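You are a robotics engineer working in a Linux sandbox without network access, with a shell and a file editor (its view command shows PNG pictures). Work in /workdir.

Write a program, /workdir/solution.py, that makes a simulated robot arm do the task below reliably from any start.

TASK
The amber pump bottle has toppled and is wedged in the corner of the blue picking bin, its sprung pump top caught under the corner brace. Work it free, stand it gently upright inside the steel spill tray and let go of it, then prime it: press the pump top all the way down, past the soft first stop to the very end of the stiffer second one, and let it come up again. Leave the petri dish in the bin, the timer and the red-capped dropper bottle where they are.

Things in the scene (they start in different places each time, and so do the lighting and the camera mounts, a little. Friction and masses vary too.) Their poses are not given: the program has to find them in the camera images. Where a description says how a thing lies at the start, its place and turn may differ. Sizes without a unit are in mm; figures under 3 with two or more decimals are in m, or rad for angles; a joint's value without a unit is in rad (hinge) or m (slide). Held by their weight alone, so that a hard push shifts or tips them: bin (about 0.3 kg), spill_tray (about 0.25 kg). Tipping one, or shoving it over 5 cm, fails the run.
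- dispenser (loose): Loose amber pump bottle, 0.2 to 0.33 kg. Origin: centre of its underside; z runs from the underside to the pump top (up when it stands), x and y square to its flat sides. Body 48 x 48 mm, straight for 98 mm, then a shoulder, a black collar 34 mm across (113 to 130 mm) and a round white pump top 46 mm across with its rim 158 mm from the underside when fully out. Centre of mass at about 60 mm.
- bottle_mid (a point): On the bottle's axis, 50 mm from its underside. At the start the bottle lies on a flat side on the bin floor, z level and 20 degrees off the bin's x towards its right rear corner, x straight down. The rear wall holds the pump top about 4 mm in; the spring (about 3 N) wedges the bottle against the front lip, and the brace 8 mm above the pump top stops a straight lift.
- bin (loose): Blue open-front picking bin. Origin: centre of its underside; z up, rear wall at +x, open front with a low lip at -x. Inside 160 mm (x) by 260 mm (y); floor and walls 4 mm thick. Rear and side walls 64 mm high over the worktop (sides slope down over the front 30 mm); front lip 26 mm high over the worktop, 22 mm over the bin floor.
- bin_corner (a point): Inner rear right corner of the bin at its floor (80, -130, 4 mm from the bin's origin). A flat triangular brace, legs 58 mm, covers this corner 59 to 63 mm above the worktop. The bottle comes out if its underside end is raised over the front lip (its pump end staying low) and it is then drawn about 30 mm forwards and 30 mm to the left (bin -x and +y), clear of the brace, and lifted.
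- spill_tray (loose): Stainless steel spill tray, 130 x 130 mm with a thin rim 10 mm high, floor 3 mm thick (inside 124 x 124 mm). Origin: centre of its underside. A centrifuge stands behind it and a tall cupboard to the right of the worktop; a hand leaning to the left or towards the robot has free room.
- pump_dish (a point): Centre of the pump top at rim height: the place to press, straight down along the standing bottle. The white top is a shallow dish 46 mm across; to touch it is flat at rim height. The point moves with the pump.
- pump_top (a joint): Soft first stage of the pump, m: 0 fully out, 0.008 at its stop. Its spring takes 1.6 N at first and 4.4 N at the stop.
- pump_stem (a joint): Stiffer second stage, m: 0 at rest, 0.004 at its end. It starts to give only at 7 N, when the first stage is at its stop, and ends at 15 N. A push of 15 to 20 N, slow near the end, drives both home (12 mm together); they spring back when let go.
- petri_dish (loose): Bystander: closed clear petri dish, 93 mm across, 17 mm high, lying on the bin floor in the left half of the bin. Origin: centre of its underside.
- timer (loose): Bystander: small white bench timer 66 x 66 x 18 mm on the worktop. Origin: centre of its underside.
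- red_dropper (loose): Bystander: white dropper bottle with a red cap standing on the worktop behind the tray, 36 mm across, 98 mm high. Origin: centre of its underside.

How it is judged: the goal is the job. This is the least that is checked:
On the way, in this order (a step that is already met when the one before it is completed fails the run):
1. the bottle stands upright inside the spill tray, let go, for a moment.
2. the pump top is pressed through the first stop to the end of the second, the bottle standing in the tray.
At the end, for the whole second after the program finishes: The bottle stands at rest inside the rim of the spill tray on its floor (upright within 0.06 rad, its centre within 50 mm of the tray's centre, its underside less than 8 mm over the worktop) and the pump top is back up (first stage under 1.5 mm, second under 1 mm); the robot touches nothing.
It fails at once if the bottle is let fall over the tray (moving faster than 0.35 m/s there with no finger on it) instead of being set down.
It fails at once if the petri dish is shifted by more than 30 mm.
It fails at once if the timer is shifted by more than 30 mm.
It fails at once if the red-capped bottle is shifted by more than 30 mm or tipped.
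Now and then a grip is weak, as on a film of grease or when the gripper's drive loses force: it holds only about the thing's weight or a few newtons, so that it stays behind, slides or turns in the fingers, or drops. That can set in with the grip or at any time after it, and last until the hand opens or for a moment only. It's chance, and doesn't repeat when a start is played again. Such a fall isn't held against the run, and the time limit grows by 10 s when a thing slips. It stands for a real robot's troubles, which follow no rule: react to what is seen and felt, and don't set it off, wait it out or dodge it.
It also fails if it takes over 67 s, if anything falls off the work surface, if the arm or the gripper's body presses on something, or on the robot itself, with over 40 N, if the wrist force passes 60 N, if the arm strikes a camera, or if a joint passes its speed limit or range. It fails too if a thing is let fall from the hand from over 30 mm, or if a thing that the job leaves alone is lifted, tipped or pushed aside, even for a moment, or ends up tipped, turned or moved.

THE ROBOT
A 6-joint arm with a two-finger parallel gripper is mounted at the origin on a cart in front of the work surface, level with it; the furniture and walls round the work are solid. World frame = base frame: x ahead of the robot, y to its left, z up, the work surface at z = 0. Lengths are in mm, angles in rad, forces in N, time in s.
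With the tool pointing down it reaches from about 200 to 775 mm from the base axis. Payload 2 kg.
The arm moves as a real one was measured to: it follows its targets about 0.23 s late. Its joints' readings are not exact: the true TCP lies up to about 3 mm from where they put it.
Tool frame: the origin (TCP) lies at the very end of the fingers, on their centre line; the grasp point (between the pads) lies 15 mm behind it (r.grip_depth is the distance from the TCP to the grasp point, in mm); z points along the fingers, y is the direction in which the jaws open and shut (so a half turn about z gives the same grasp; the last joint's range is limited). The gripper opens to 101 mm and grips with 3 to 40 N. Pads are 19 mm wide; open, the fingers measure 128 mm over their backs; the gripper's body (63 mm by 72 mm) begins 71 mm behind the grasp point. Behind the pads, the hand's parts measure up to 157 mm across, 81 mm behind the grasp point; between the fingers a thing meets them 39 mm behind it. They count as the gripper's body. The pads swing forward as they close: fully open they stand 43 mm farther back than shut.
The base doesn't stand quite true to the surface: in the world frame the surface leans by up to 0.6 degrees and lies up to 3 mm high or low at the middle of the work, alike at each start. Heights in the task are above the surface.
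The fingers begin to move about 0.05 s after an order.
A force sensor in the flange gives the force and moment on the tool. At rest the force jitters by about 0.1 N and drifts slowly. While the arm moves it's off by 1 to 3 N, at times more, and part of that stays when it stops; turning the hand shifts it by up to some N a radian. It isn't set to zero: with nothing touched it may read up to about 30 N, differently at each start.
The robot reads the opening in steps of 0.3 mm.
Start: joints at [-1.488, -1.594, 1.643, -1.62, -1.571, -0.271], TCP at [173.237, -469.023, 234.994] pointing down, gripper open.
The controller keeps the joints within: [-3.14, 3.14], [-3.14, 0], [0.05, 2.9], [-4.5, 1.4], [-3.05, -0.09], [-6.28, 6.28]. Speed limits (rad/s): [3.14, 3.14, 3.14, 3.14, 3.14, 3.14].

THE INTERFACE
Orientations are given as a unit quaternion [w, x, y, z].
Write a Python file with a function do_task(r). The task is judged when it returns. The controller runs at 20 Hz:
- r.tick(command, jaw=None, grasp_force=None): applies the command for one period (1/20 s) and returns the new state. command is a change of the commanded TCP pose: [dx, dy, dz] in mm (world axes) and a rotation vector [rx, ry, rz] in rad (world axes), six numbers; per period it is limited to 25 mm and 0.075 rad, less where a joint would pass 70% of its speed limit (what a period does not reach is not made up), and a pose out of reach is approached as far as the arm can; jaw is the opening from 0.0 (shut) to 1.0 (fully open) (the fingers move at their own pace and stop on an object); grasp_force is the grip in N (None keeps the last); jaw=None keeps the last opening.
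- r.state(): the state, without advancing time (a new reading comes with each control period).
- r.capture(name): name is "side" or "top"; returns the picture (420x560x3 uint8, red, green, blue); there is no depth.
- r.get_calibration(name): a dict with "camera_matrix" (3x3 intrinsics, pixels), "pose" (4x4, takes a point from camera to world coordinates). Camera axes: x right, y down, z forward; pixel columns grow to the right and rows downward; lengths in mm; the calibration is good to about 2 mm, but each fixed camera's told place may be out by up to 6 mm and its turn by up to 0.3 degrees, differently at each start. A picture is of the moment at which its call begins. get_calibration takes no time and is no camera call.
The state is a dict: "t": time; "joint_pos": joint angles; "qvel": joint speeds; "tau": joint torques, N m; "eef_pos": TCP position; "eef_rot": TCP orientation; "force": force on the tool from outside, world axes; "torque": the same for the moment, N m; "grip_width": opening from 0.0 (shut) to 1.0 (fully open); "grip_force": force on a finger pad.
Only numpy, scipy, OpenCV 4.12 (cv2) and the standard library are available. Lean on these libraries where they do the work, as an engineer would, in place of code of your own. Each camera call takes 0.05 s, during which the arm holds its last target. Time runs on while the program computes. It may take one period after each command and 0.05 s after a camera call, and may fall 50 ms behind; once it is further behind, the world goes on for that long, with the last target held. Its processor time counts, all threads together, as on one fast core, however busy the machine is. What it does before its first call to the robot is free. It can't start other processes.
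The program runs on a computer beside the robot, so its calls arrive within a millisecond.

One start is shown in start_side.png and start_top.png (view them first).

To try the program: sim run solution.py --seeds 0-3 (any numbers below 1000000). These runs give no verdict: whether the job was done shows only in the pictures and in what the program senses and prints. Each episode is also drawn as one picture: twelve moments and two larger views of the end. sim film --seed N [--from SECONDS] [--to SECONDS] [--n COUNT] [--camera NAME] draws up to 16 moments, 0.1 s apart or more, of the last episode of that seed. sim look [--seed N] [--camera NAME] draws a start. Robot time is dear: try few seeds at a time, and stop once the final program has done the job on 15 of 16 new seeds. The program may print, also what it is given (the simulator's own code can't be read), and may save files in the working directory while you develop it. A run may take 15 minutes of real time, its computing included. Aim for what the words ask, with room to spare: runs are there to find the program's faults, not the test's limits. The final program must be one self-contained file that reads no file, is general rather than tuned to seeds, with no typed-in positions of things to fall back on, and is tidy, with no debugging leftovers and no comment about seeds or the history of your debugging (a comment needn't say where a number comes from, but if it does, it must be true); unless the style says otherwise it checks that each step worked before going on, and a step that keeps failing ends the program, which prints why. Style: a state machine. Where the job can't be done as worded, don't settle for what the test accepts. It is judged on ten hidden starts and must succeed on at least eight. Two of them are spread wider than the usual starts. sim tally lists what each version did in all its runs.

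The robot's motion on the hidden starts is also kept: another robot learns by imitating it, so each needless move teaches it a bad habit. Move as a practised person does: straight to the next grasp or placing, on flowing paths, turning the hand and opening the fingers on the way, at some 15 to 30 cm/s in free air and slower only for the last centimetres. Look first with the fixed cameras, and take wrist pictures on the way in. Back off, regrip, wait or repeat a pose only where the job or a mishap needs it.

View /workdir/start_side.png

View /workdir/start_top.png

```bash
cd /workdir; ls -la; sim --help; sim run --help; sim look --help; sim film --help; python3 -V; nproc; pip list 2>/dev/null
```

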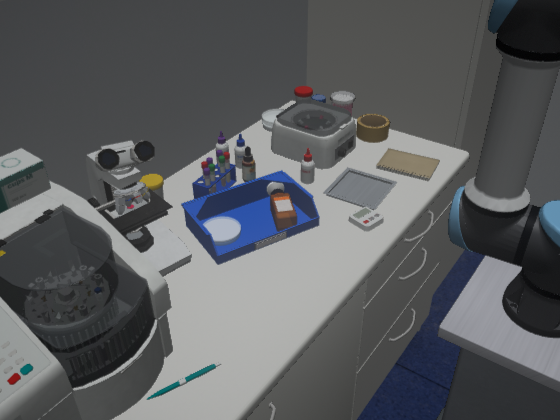

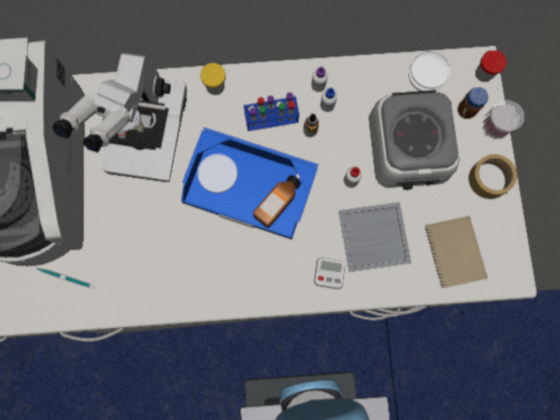

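```text
total 604
drwxr-xr-x  3 agent agent   4096 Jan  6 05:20 .
drwxr-xr-x 23 root  root    4096 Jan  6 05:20 ..
drwxr-xr-x  2 agent agent   4096 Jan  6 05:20 pics
-rw-r--r--  1 agent agent 249157 Jan  1  1970 start_side.png
-rw-r--r--  1 agent agent 354621 Jan  1  1970 start_top.png
usage: sim [-h] {run,look,film,tally} ...

positional arguments:
  {run,look,film,tally}

options:
  -h, --help            show this help message and exit
usage: sim run [-h] [--seeds SEEDS] [--film] program

positional arguments:
  program

options:
  -h, --help     show this help message and exit
  --seeds SEEDS
  --film
usage: sim look [-h] [--seed SEED] [--camera CAMERA]

options:
  -h, --help       show this help message and exit
  --seed SEED
  --camera CAMERA
usage: sim film [-h] [--seed SEED] [--from START] [--to STOP] [--n N]
                [--camera CAMERA]

options:
  -h, --help       show this help message and exit
  --seed SEED
  --from START
  --to STOP
  --n N
  --camera CAMERA
Python 3.13.15
4
```

```bash
cd /workdir; mkdir -p data; cat > probe.py <<'E'
import numpy as np, pickle, time, os
def do_task(r):
    s=r.state()
    d={'s':s}
    for n in ('side','top'):
        d[n]=r.capture(n); d[n+'_cal']=r.get_calibration(n)
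        d[n+'2']=r.capture(n)
    k=len([f for f in os.listdir('data') if f.startswith('p')])
    pickle.dump(d,open('data/p%d_%d.pkl'%(k,time.time_ns()%100000),'wb'))
    print(k,s,d['side_cal'],d['top_cal'],[a for a in dir(r) if a[0]!='_'],r.grip_depth)
E
time sim run probe.py --seeds 0-0; ls data pics; python3 -c "import cv2,scipy;print(cv2.__version__,scipy.__version__)"; python3 -c "import matplotlib"; python3 -c "import mujoco"
```

```text
seed 0: ran (1.5 s)
  peaks (forces smoothed over 0.04 s; joint_speed as a share of its limit): {'wrist_N': 0.03, 'joint_speed': 0.0}
  printed:
    0 {'t': 0.0, 'joint_pos': array([-1.4883  , -1.5939  ,  1.6434  , -1.6203  , -1.5708  , -0.271308]), 'qvel': array([ 1.53845670e-04, -8.26920532e-05, -1.96453385e-03,  1.53033144e-04,
           -1.97755192e-03,  3.93140920e-05]), 'tau': array([-2.92464474e-02, -2.10623997e+01, -2.25215120e+01, -2.45109161e+00,
           -1.42739129e-03,  1.70067049e-02]), 'eef_pos': array([ 173.23671904, -469.02279443,  234.99386732]), 'eef_rot': array([ 2.58578245e-06,  8.20508683e-01, -5.71634062e-01, -2.44840766e-07]), 'force': array([ 2.99344563,  5.18355147, -8.64609718]), 'torque': array([ 0.16913201, -0.01990534,  0.04778509]), 'grip_force': 0.0, 'grip_width': 1.0000396825396825} {'camera_matrix': array([[577.72949587,   0.        , 278.38993498],
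           [  0.        , 577.72949587, 218.33528721],
           [  0.        ,   0.        ,   1.        ]]), 'pose': array([[-8.37513324e-01, -3.04816742e-01,  4.53495520e-01,
            -4.68327983e+01],
           [-5.46240224e-01,  4.88156566e-01, -6.80679649e-01,
             9.67495178e+02],
           [-1.38942625e-02, -8.17795770e-01, -5.75340793e-01,
             8.15822576e+02],
           [ 0.00000000e+00,  0.00000000e+00,  0.00000000e+00,
             1.00000000e+00]])} {'camera_matrix': array([[591.48163091,   0.        , 268.55121872],
           [  0.        , 591.48163091, 215.71218581],
           [  0.        ,   0.        ,   1.        ]]), 'pose': array([[-4.21646306e-03, -9.77697148e-01,  2.09977399e-01,
             3.01155478e+02],
           [-9.99963498e-01,  5.68276741e-03,  6.38028826e-03,
             8.12942239e+01],
           [-7.43124235e-03, -2.09942832e-01, -9.77685422e-01,
             1.33735409e+03],
           [ 0.00000000e+00,  0.00000000e+00,  0.00000000e+00,
             1.00000000e+00]])} ['Unreachable', 'capture', 'get_calibration', 'grip_depth', 'state', 'tick'] 15.0
1 run
data:
p0_76398.pkl

pics:
4.12.0 1.16.1

real	0m6.487s
user	0m0.025s
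sys	0m0.011s
Traceback (most recent call last):
  File "<string>", line 1, in <module>
    import matplotlib
ModuleNotFoundError: No module named 'matplotlib'
```

```bash
cd /workdir; cat > probe.py <<'E'
import numpy as np, pickle, time, os
def do_task(r):
    s=r.state()
    d={'s':s}
    for n in ('side','top'):
        d[n]=r.capture(n); d[n+'_cal']=r.get_calibration(n)
    k=len([f for f in os.listdir('data') if f.startswith('p')])
    nm='data/p%d.pkl'%(time.time_ns()%100000000)
    pickle.dump(d,open(nm,'wb'))
    print(nm)
E
sim run probe.py --seeds 1-23 > probe.log; cat probe.log | head -20; ls data; sim look --seed 1; ls pics
```

```text
seed 1: ran (1.4 s)
  peaks (forces smoothed over 0.04 s; joint_speed as a share of its limit): {'wrist_N': 0.03, 'joint_speed': 0.0}
  printed:
    data/p62031723.pkl
seed 2: ran (1.4 s)
  peaks (forces smoothed over 0.04 s; joint_speed as a share of its limit): {'wrist_N': 0.03, 'joint_speed': 0.0}
  printed:
    data/p48346530.pkl
seed 3: ran (1.4 s)
  peaks (forces smoothed over 0.04 s; joint_speed as a share of its limit): {'wrist_N': 0.03, 'joint_speed': 0.0}
  printed:
    data/p92076047.pkl
seed 4: ran (1.4 s)
  peaks (forces smoothed over 0.04 s; joint_speed as a share of its limit): {'wrist_N': 0.03, 'joint_speed': 0.0}
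  printed:
    data/p55111502.pkl
seed 5: ran (1.4 s)
  peaks (forces smoothed over 0.04 s; joint_speed as a share of its limit): {'wrist_N': 0.03, 'joint_speed': 0.0}
  printed:
    data/p44314342.pkl
p0_76398.pkl
p2646757.pkl
p33953429.pkl
p35303360.pkl
p44314342.pkl
p48346530.pkl
p55111502.pkl
p55522837.pkl
p58059241.pkl
p62031723.pkl
p63226909.pkl
p63511404.pkl
p6398861.pkl
p64757383.pkl
p68042953.pkl
p71690008.pkl
p72121077.pkl
p78490395.pkl
p8128074.pkl
p82374918.pkl
p83755721.pkl
p91145852.pkl
p92076047.pkl
p94944668.pkl
picture: /workdir/pics/look_1.png
look_1.png
```

```bash
cd /workdir; mv data/p0_76398.pkl data/s0.pkl; i=1; for f in $(grep -o 'data/p[0-9]*.pkl' probe.log); do mv $f data/s$i.pkl; i=$((i+1)); done
cat > view.py <<'E'
import pickle,cv2,numpy as np
for cam in ('top','side'):
  ims=[]
  for i in range(12):
    d=pickle.load(open(f'data/s{i}.pkl','rb'))
    im=d[cam][...,::-1]
    c=im[90:320,150:470] if cam=='top' else im[100:300,150:450]
    c=cv2.resize(c,None,fx=1.6,fy=1.6,interpolation=cv2.INTER_CUBIC); cv2.putText(c,str(i),(5,20),0,.7,(0,0,255),2)
    ims.append(c)
  cv2.imwrite(f'pics/m_{cam}.png',np.vstack([np.hstack(ims[k:k+3]) for k in range(0,12,3)]))
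d=pickle.load(open('data/s0.pkl','rb'))
a=cv2.resize(d['top'][110:300,170:430,::-1],None,fx=5,fy=5,interpolation=cv2.INTER_CUBIC)
b=cv2.resize(d['side'][130:270,160:420,::-1],None,fx=5,fy=5,interpolation=cv2.INTER_CUBIC)
cv2.imwrite('pics/z.png',np.vstack([a,b]))
for i in range(8):
    d=pickle.load(open(f'data/s{i}.pkl','rb'))
    print(d['top_cal']['pose'][:3,3].round(),d['side_cal']['pose'][:3,3].round(),d['top_cal']['camera_matrix'][0],d['s']['eef_pos'].round())
E
python3 view.py
```

View /workdir/pics/m_top.png

View /workdir/pics/m_side.png

View /workdir/pics/z.png

```text
[ 301.   81. 1337.] [-47. 967. 816.] [591.48163091   0.         268.55121872] [ 173. -469.  235.]
[ 301.   71. 1333.] [-29. 972. 839.] [591.48163091   0.         268.55121872] [ 173. -469.  235.]
[ 287.   63. 1362.] [-24. 967. 834.] [591.48163091   0.         268.55121872] [ 173. -469.  235.]
[ 303.   62. 1356.] [-47. 965. 831.] [591.48163091   0.         268.55121872] [ 173. -469.  235.]
[ 303.   70. 1329.] [-39. 974. 840.] [591.48163091   0.         268.55121872] [ 173. -469.  235.]
[ 276.   69. 1361.] [-17. 963. 824.] [591.48163091   0.         268.55121872] [ 173. -469.  235.]
[ 284.   51. 1358.] [-44. 961. 841.] [591.48163091   0.         268.55121872] [ 173. -469.  235.]
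[ 302.   81. 1328.] [-45. 948. 809.] [591.48163091   0.         268.55121872] [ 173. -469.  235.]
```

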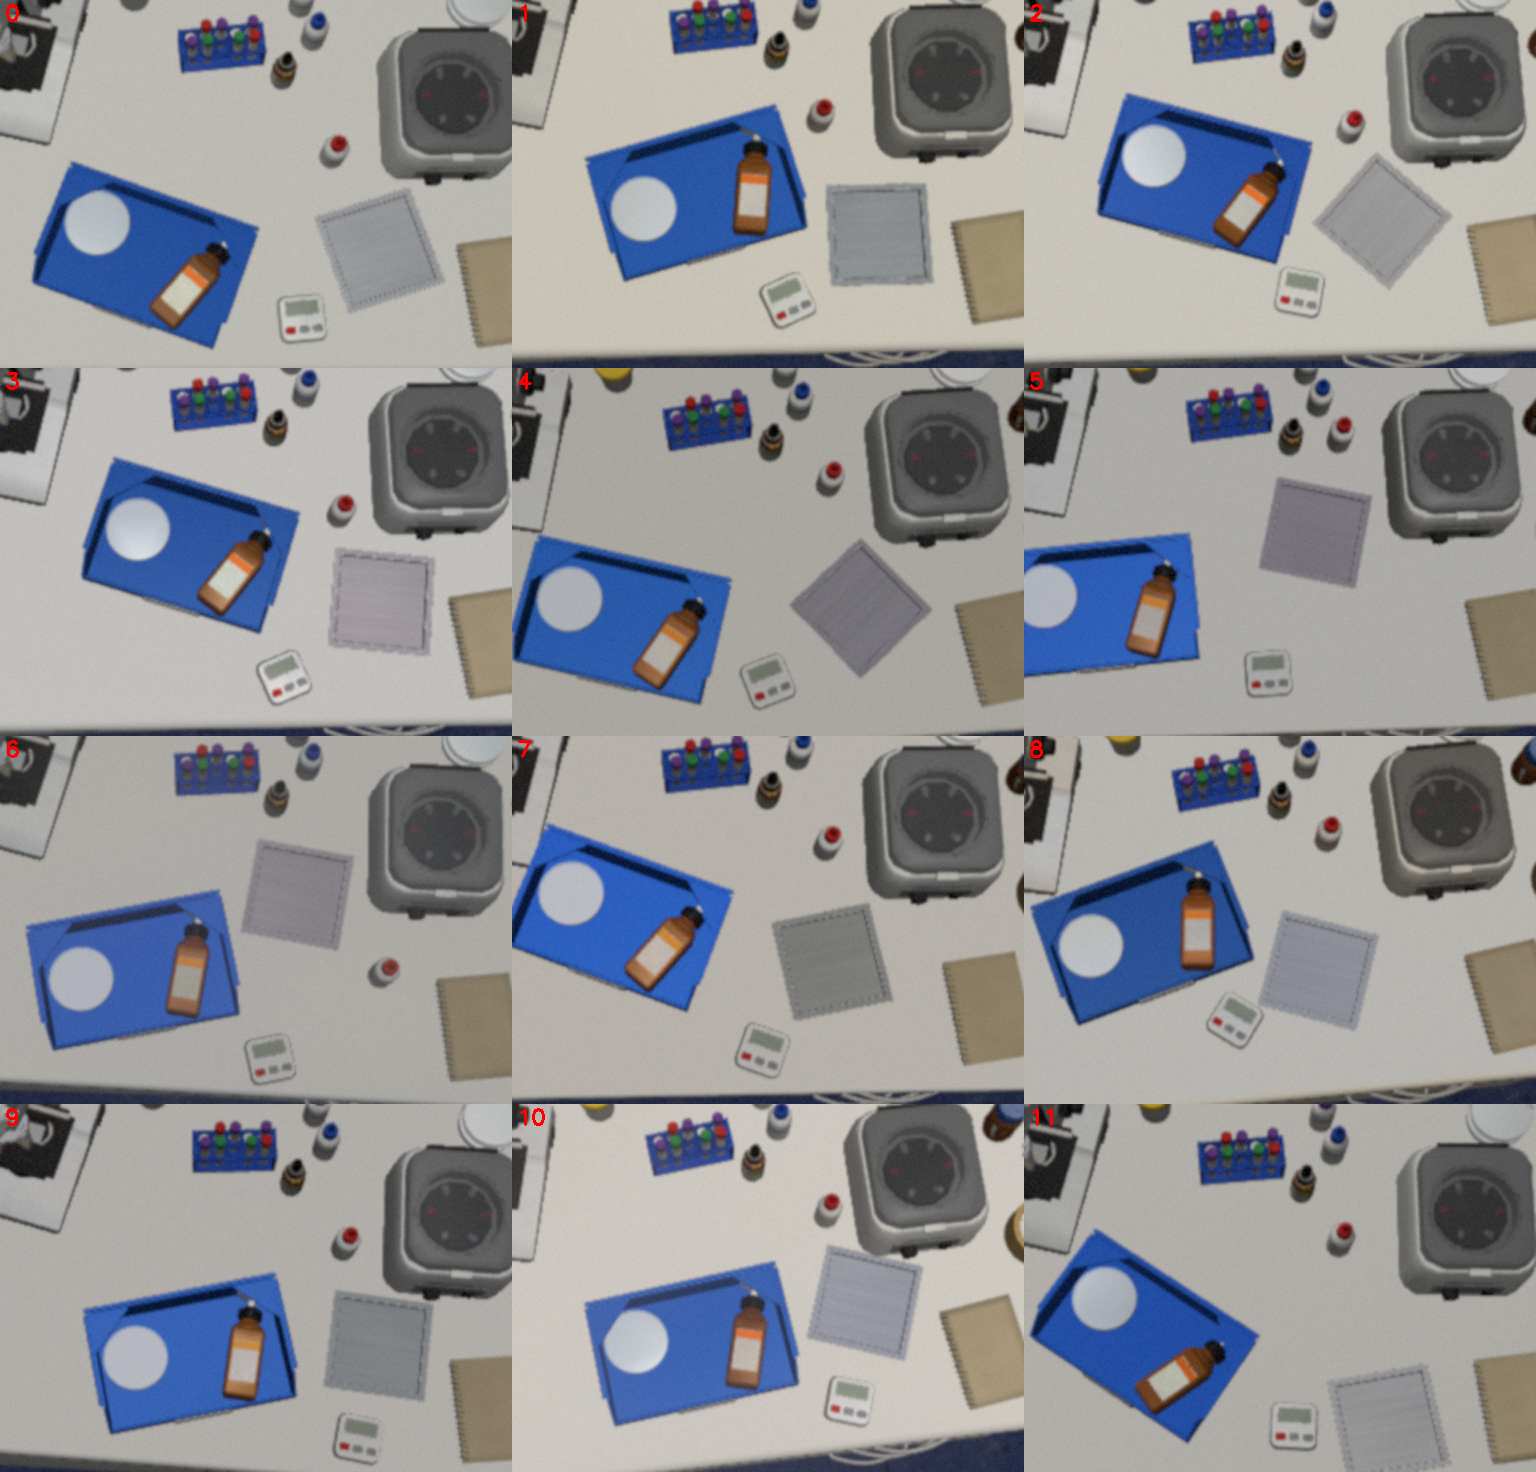

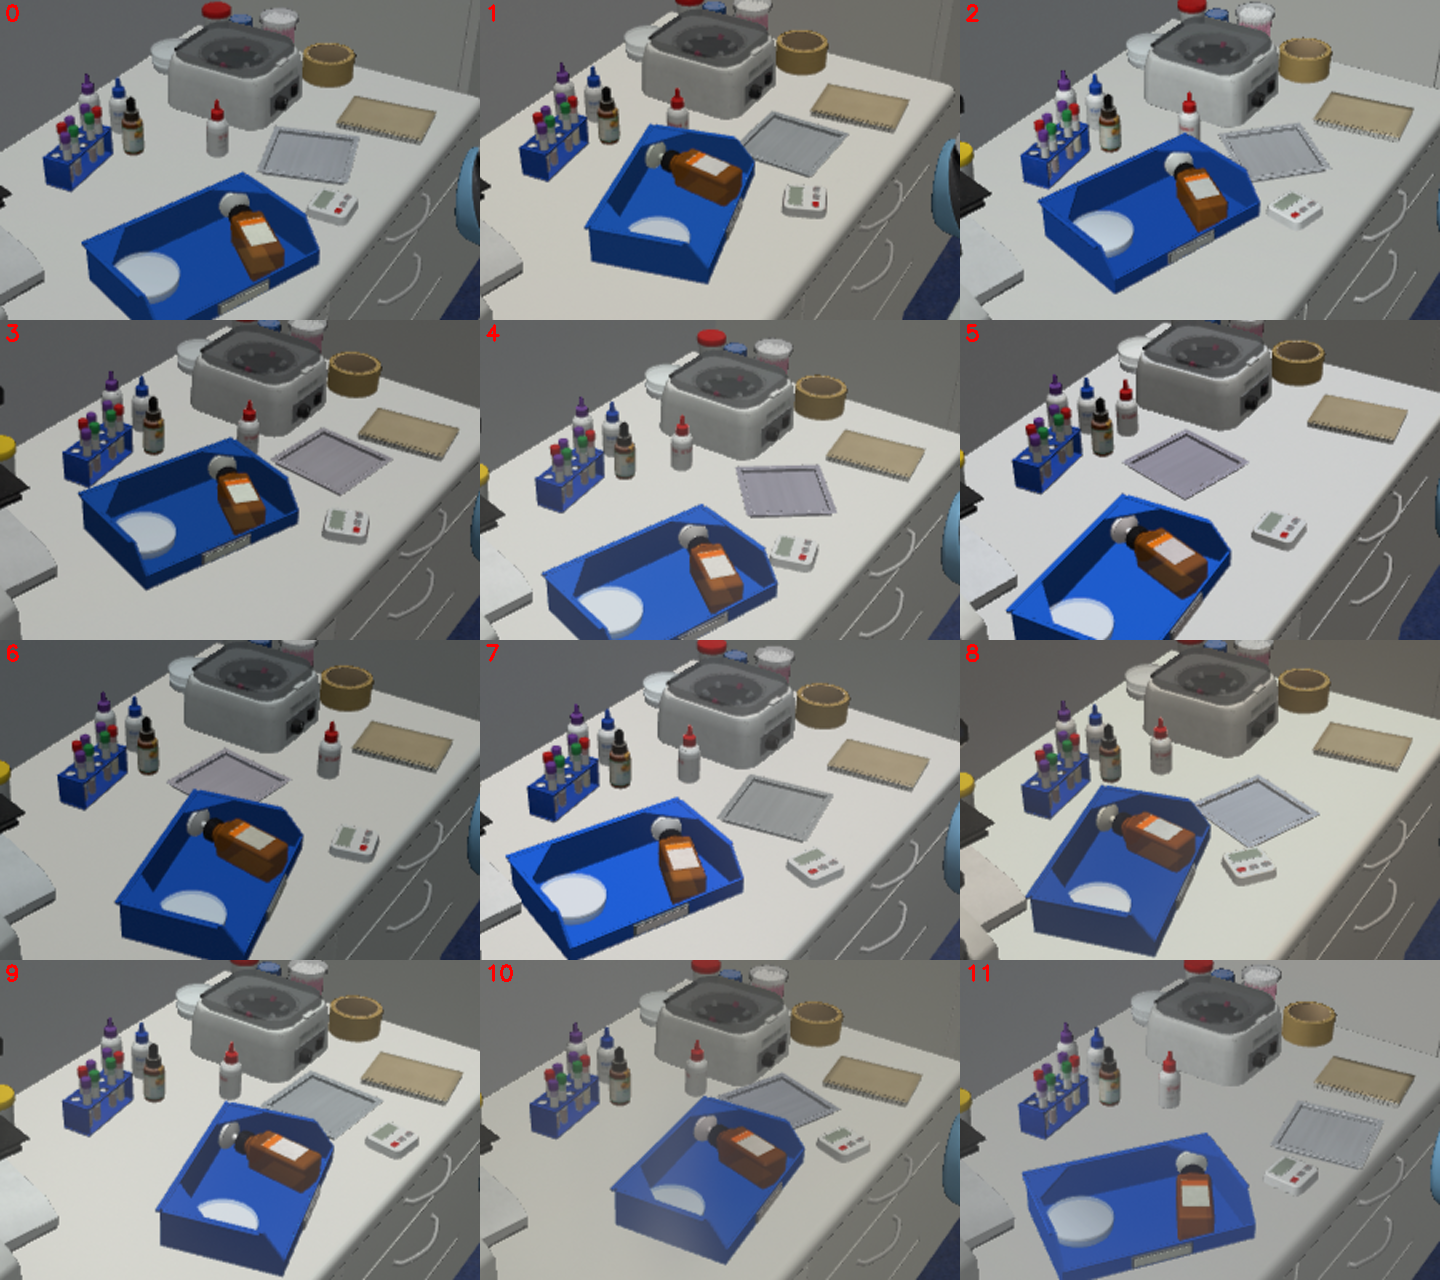

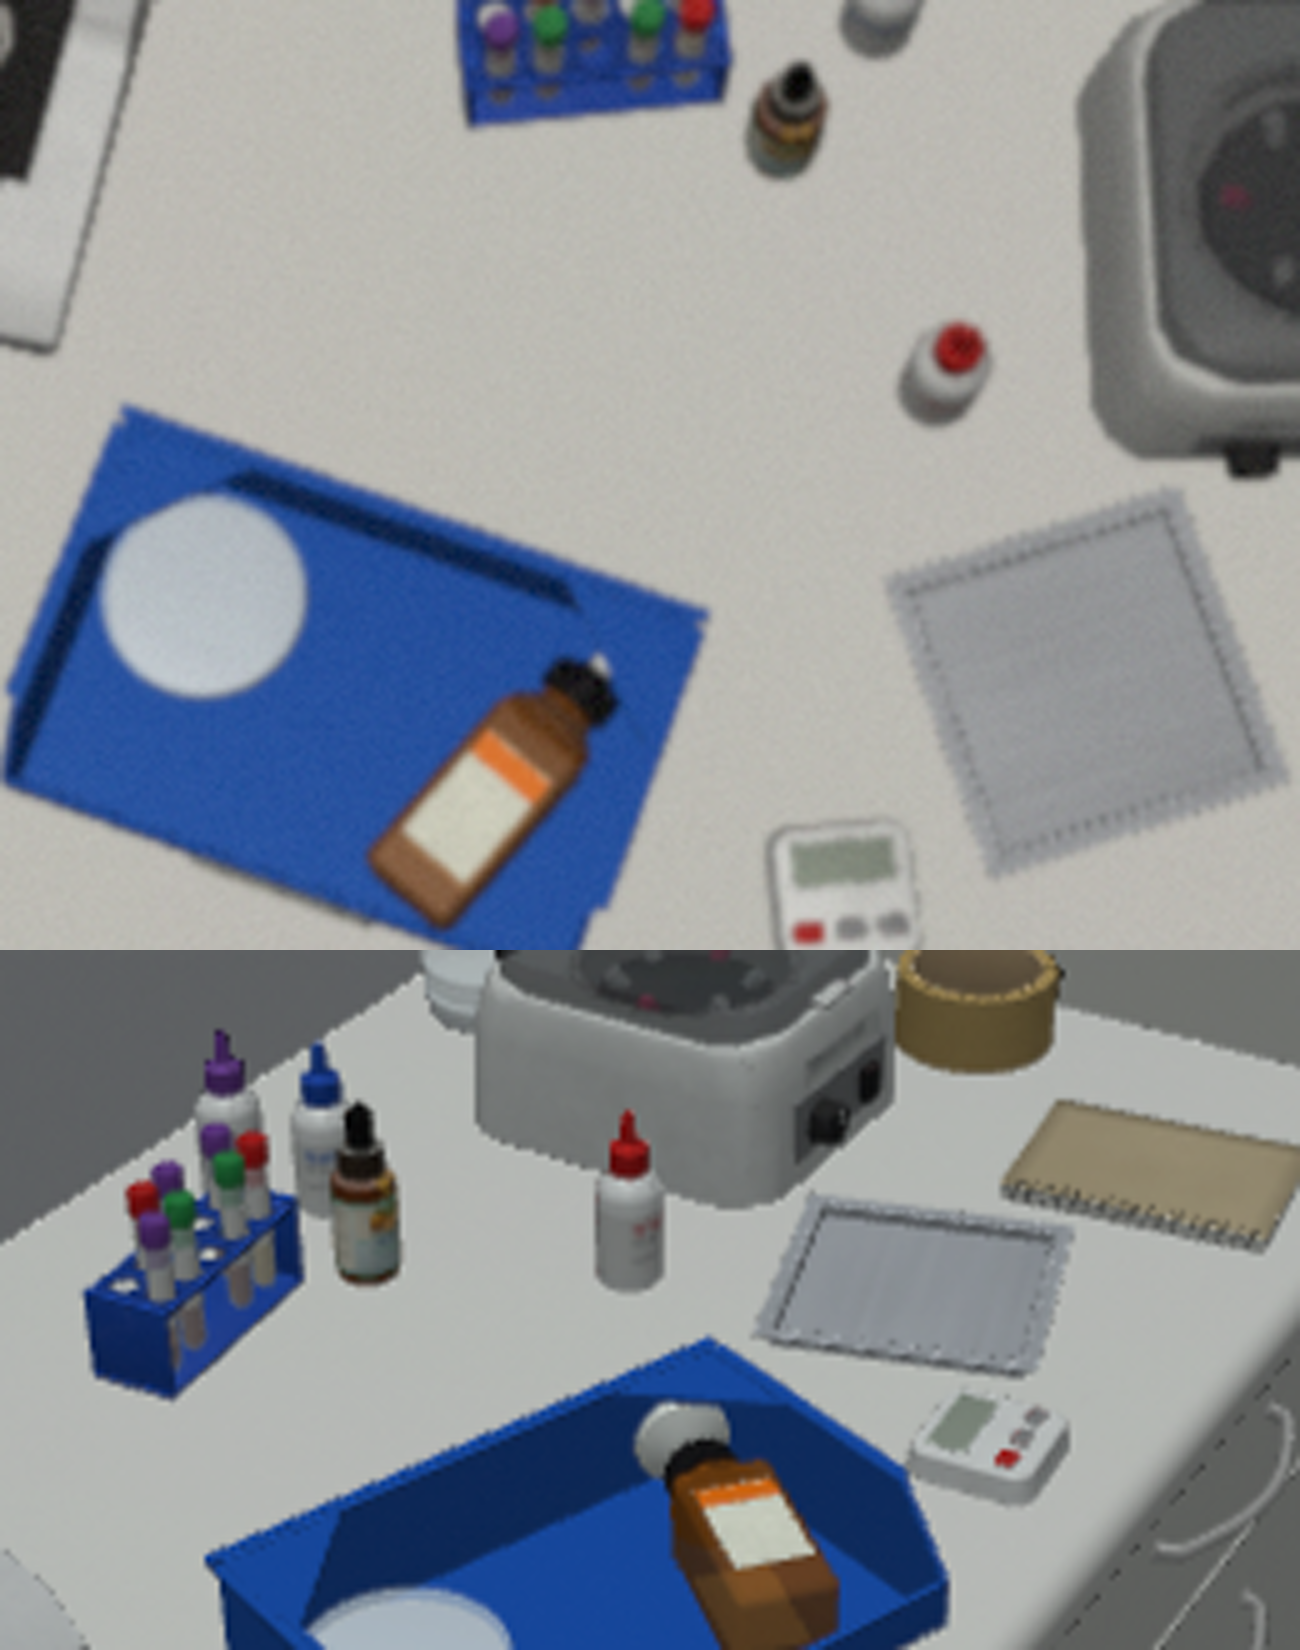

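```bash
cd /workdir; cat > view2.py <<'E'
import pickle,cv2,numpy as np
def rect(im,cal,z,res=2.0,x1=900,y1=500,W=500,H=330):
    K=cal['camera_matrix'];T=np.linalg.inv(cal['pose']);P=K@T[:3]
    A=np.array([[0,-res,x1],[-res,0,y1],[0,0,z],[0,0,1]])
    return cv2.warpPerspective(im,P@A,(W,H),flags=cv2.INTER_LINEAR|cv2.WARP_INVERSE_MAP)
ims=[]
for i in range(12,24):
    d=pickle.load(open(f'data/s{i}.pkl','rb'))
    c=rect(d['top'],d['top_cal'],5)[...,::-1].copy()
    for x in range(300,900,100):
        for y in range(-400,500,100): cv2.circle(c,((500-y)//2,(900-x)//2),1,(0,0,255) if y==0 or x==500 else (0,160,0),-1)
    cv2.putText(c,str(i),(5,20),0,.7,(0,0,255),2); ims.append(c)
cv2.imwrite('pics/r.png',np.vstack([np.hstack(ims[k:k+3]) for k in range(0,12,3)]))
from scipy.spatial.transform import Rotation as R
def fk(q):
    d=[162.5,0,0,133.3,99.7,99.6];a=[0,-425,-392.2,0,0,0];al=[np.pi/2,0,0,np.pi/2,-np.pi/2,0]
    T=np.diag([-1.,-1,1,1])
    for i in range(6):
        c,s,ca,sa=np.cos(q[i]),np.sin(q[i]),np.cos(al[i]),np.sin(al[i])
        T=T@np.array([[c,-s*ca,s*sa,a[i]*c],[s,c*ca,-c*sa,a[i]*s],[0,sa,ca,d[i]],[0,0,0,1]])
    return T
s=d['s'];T=fk(s['joint_pos']);Re=R.from_quat(s['eef_rot'],scalar_first=True).as_matrix()
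print((T[:3,:3].T@Re).round(4),T[:3,:3].T@(s['eef_pos']-T[:3,3]),Re)
E
python3 view2.py
```

View /workdir/pics/r.png

```text
[[ 0.  1.  0.]
 [-1.  0. -0.]
 [-0. -0.  1.]] [ -0.6475311   -0.28416594 233.38710074] [[ 3.46457741e-01 -9.38065581e-01 -3.35803060e-06]
 [-9.38065581e-01 -3.46457741e-01 -3.96339526e-06]
 [ 2.55450898e-06  4.52320189e-06 -1.00000000e+00]]
```

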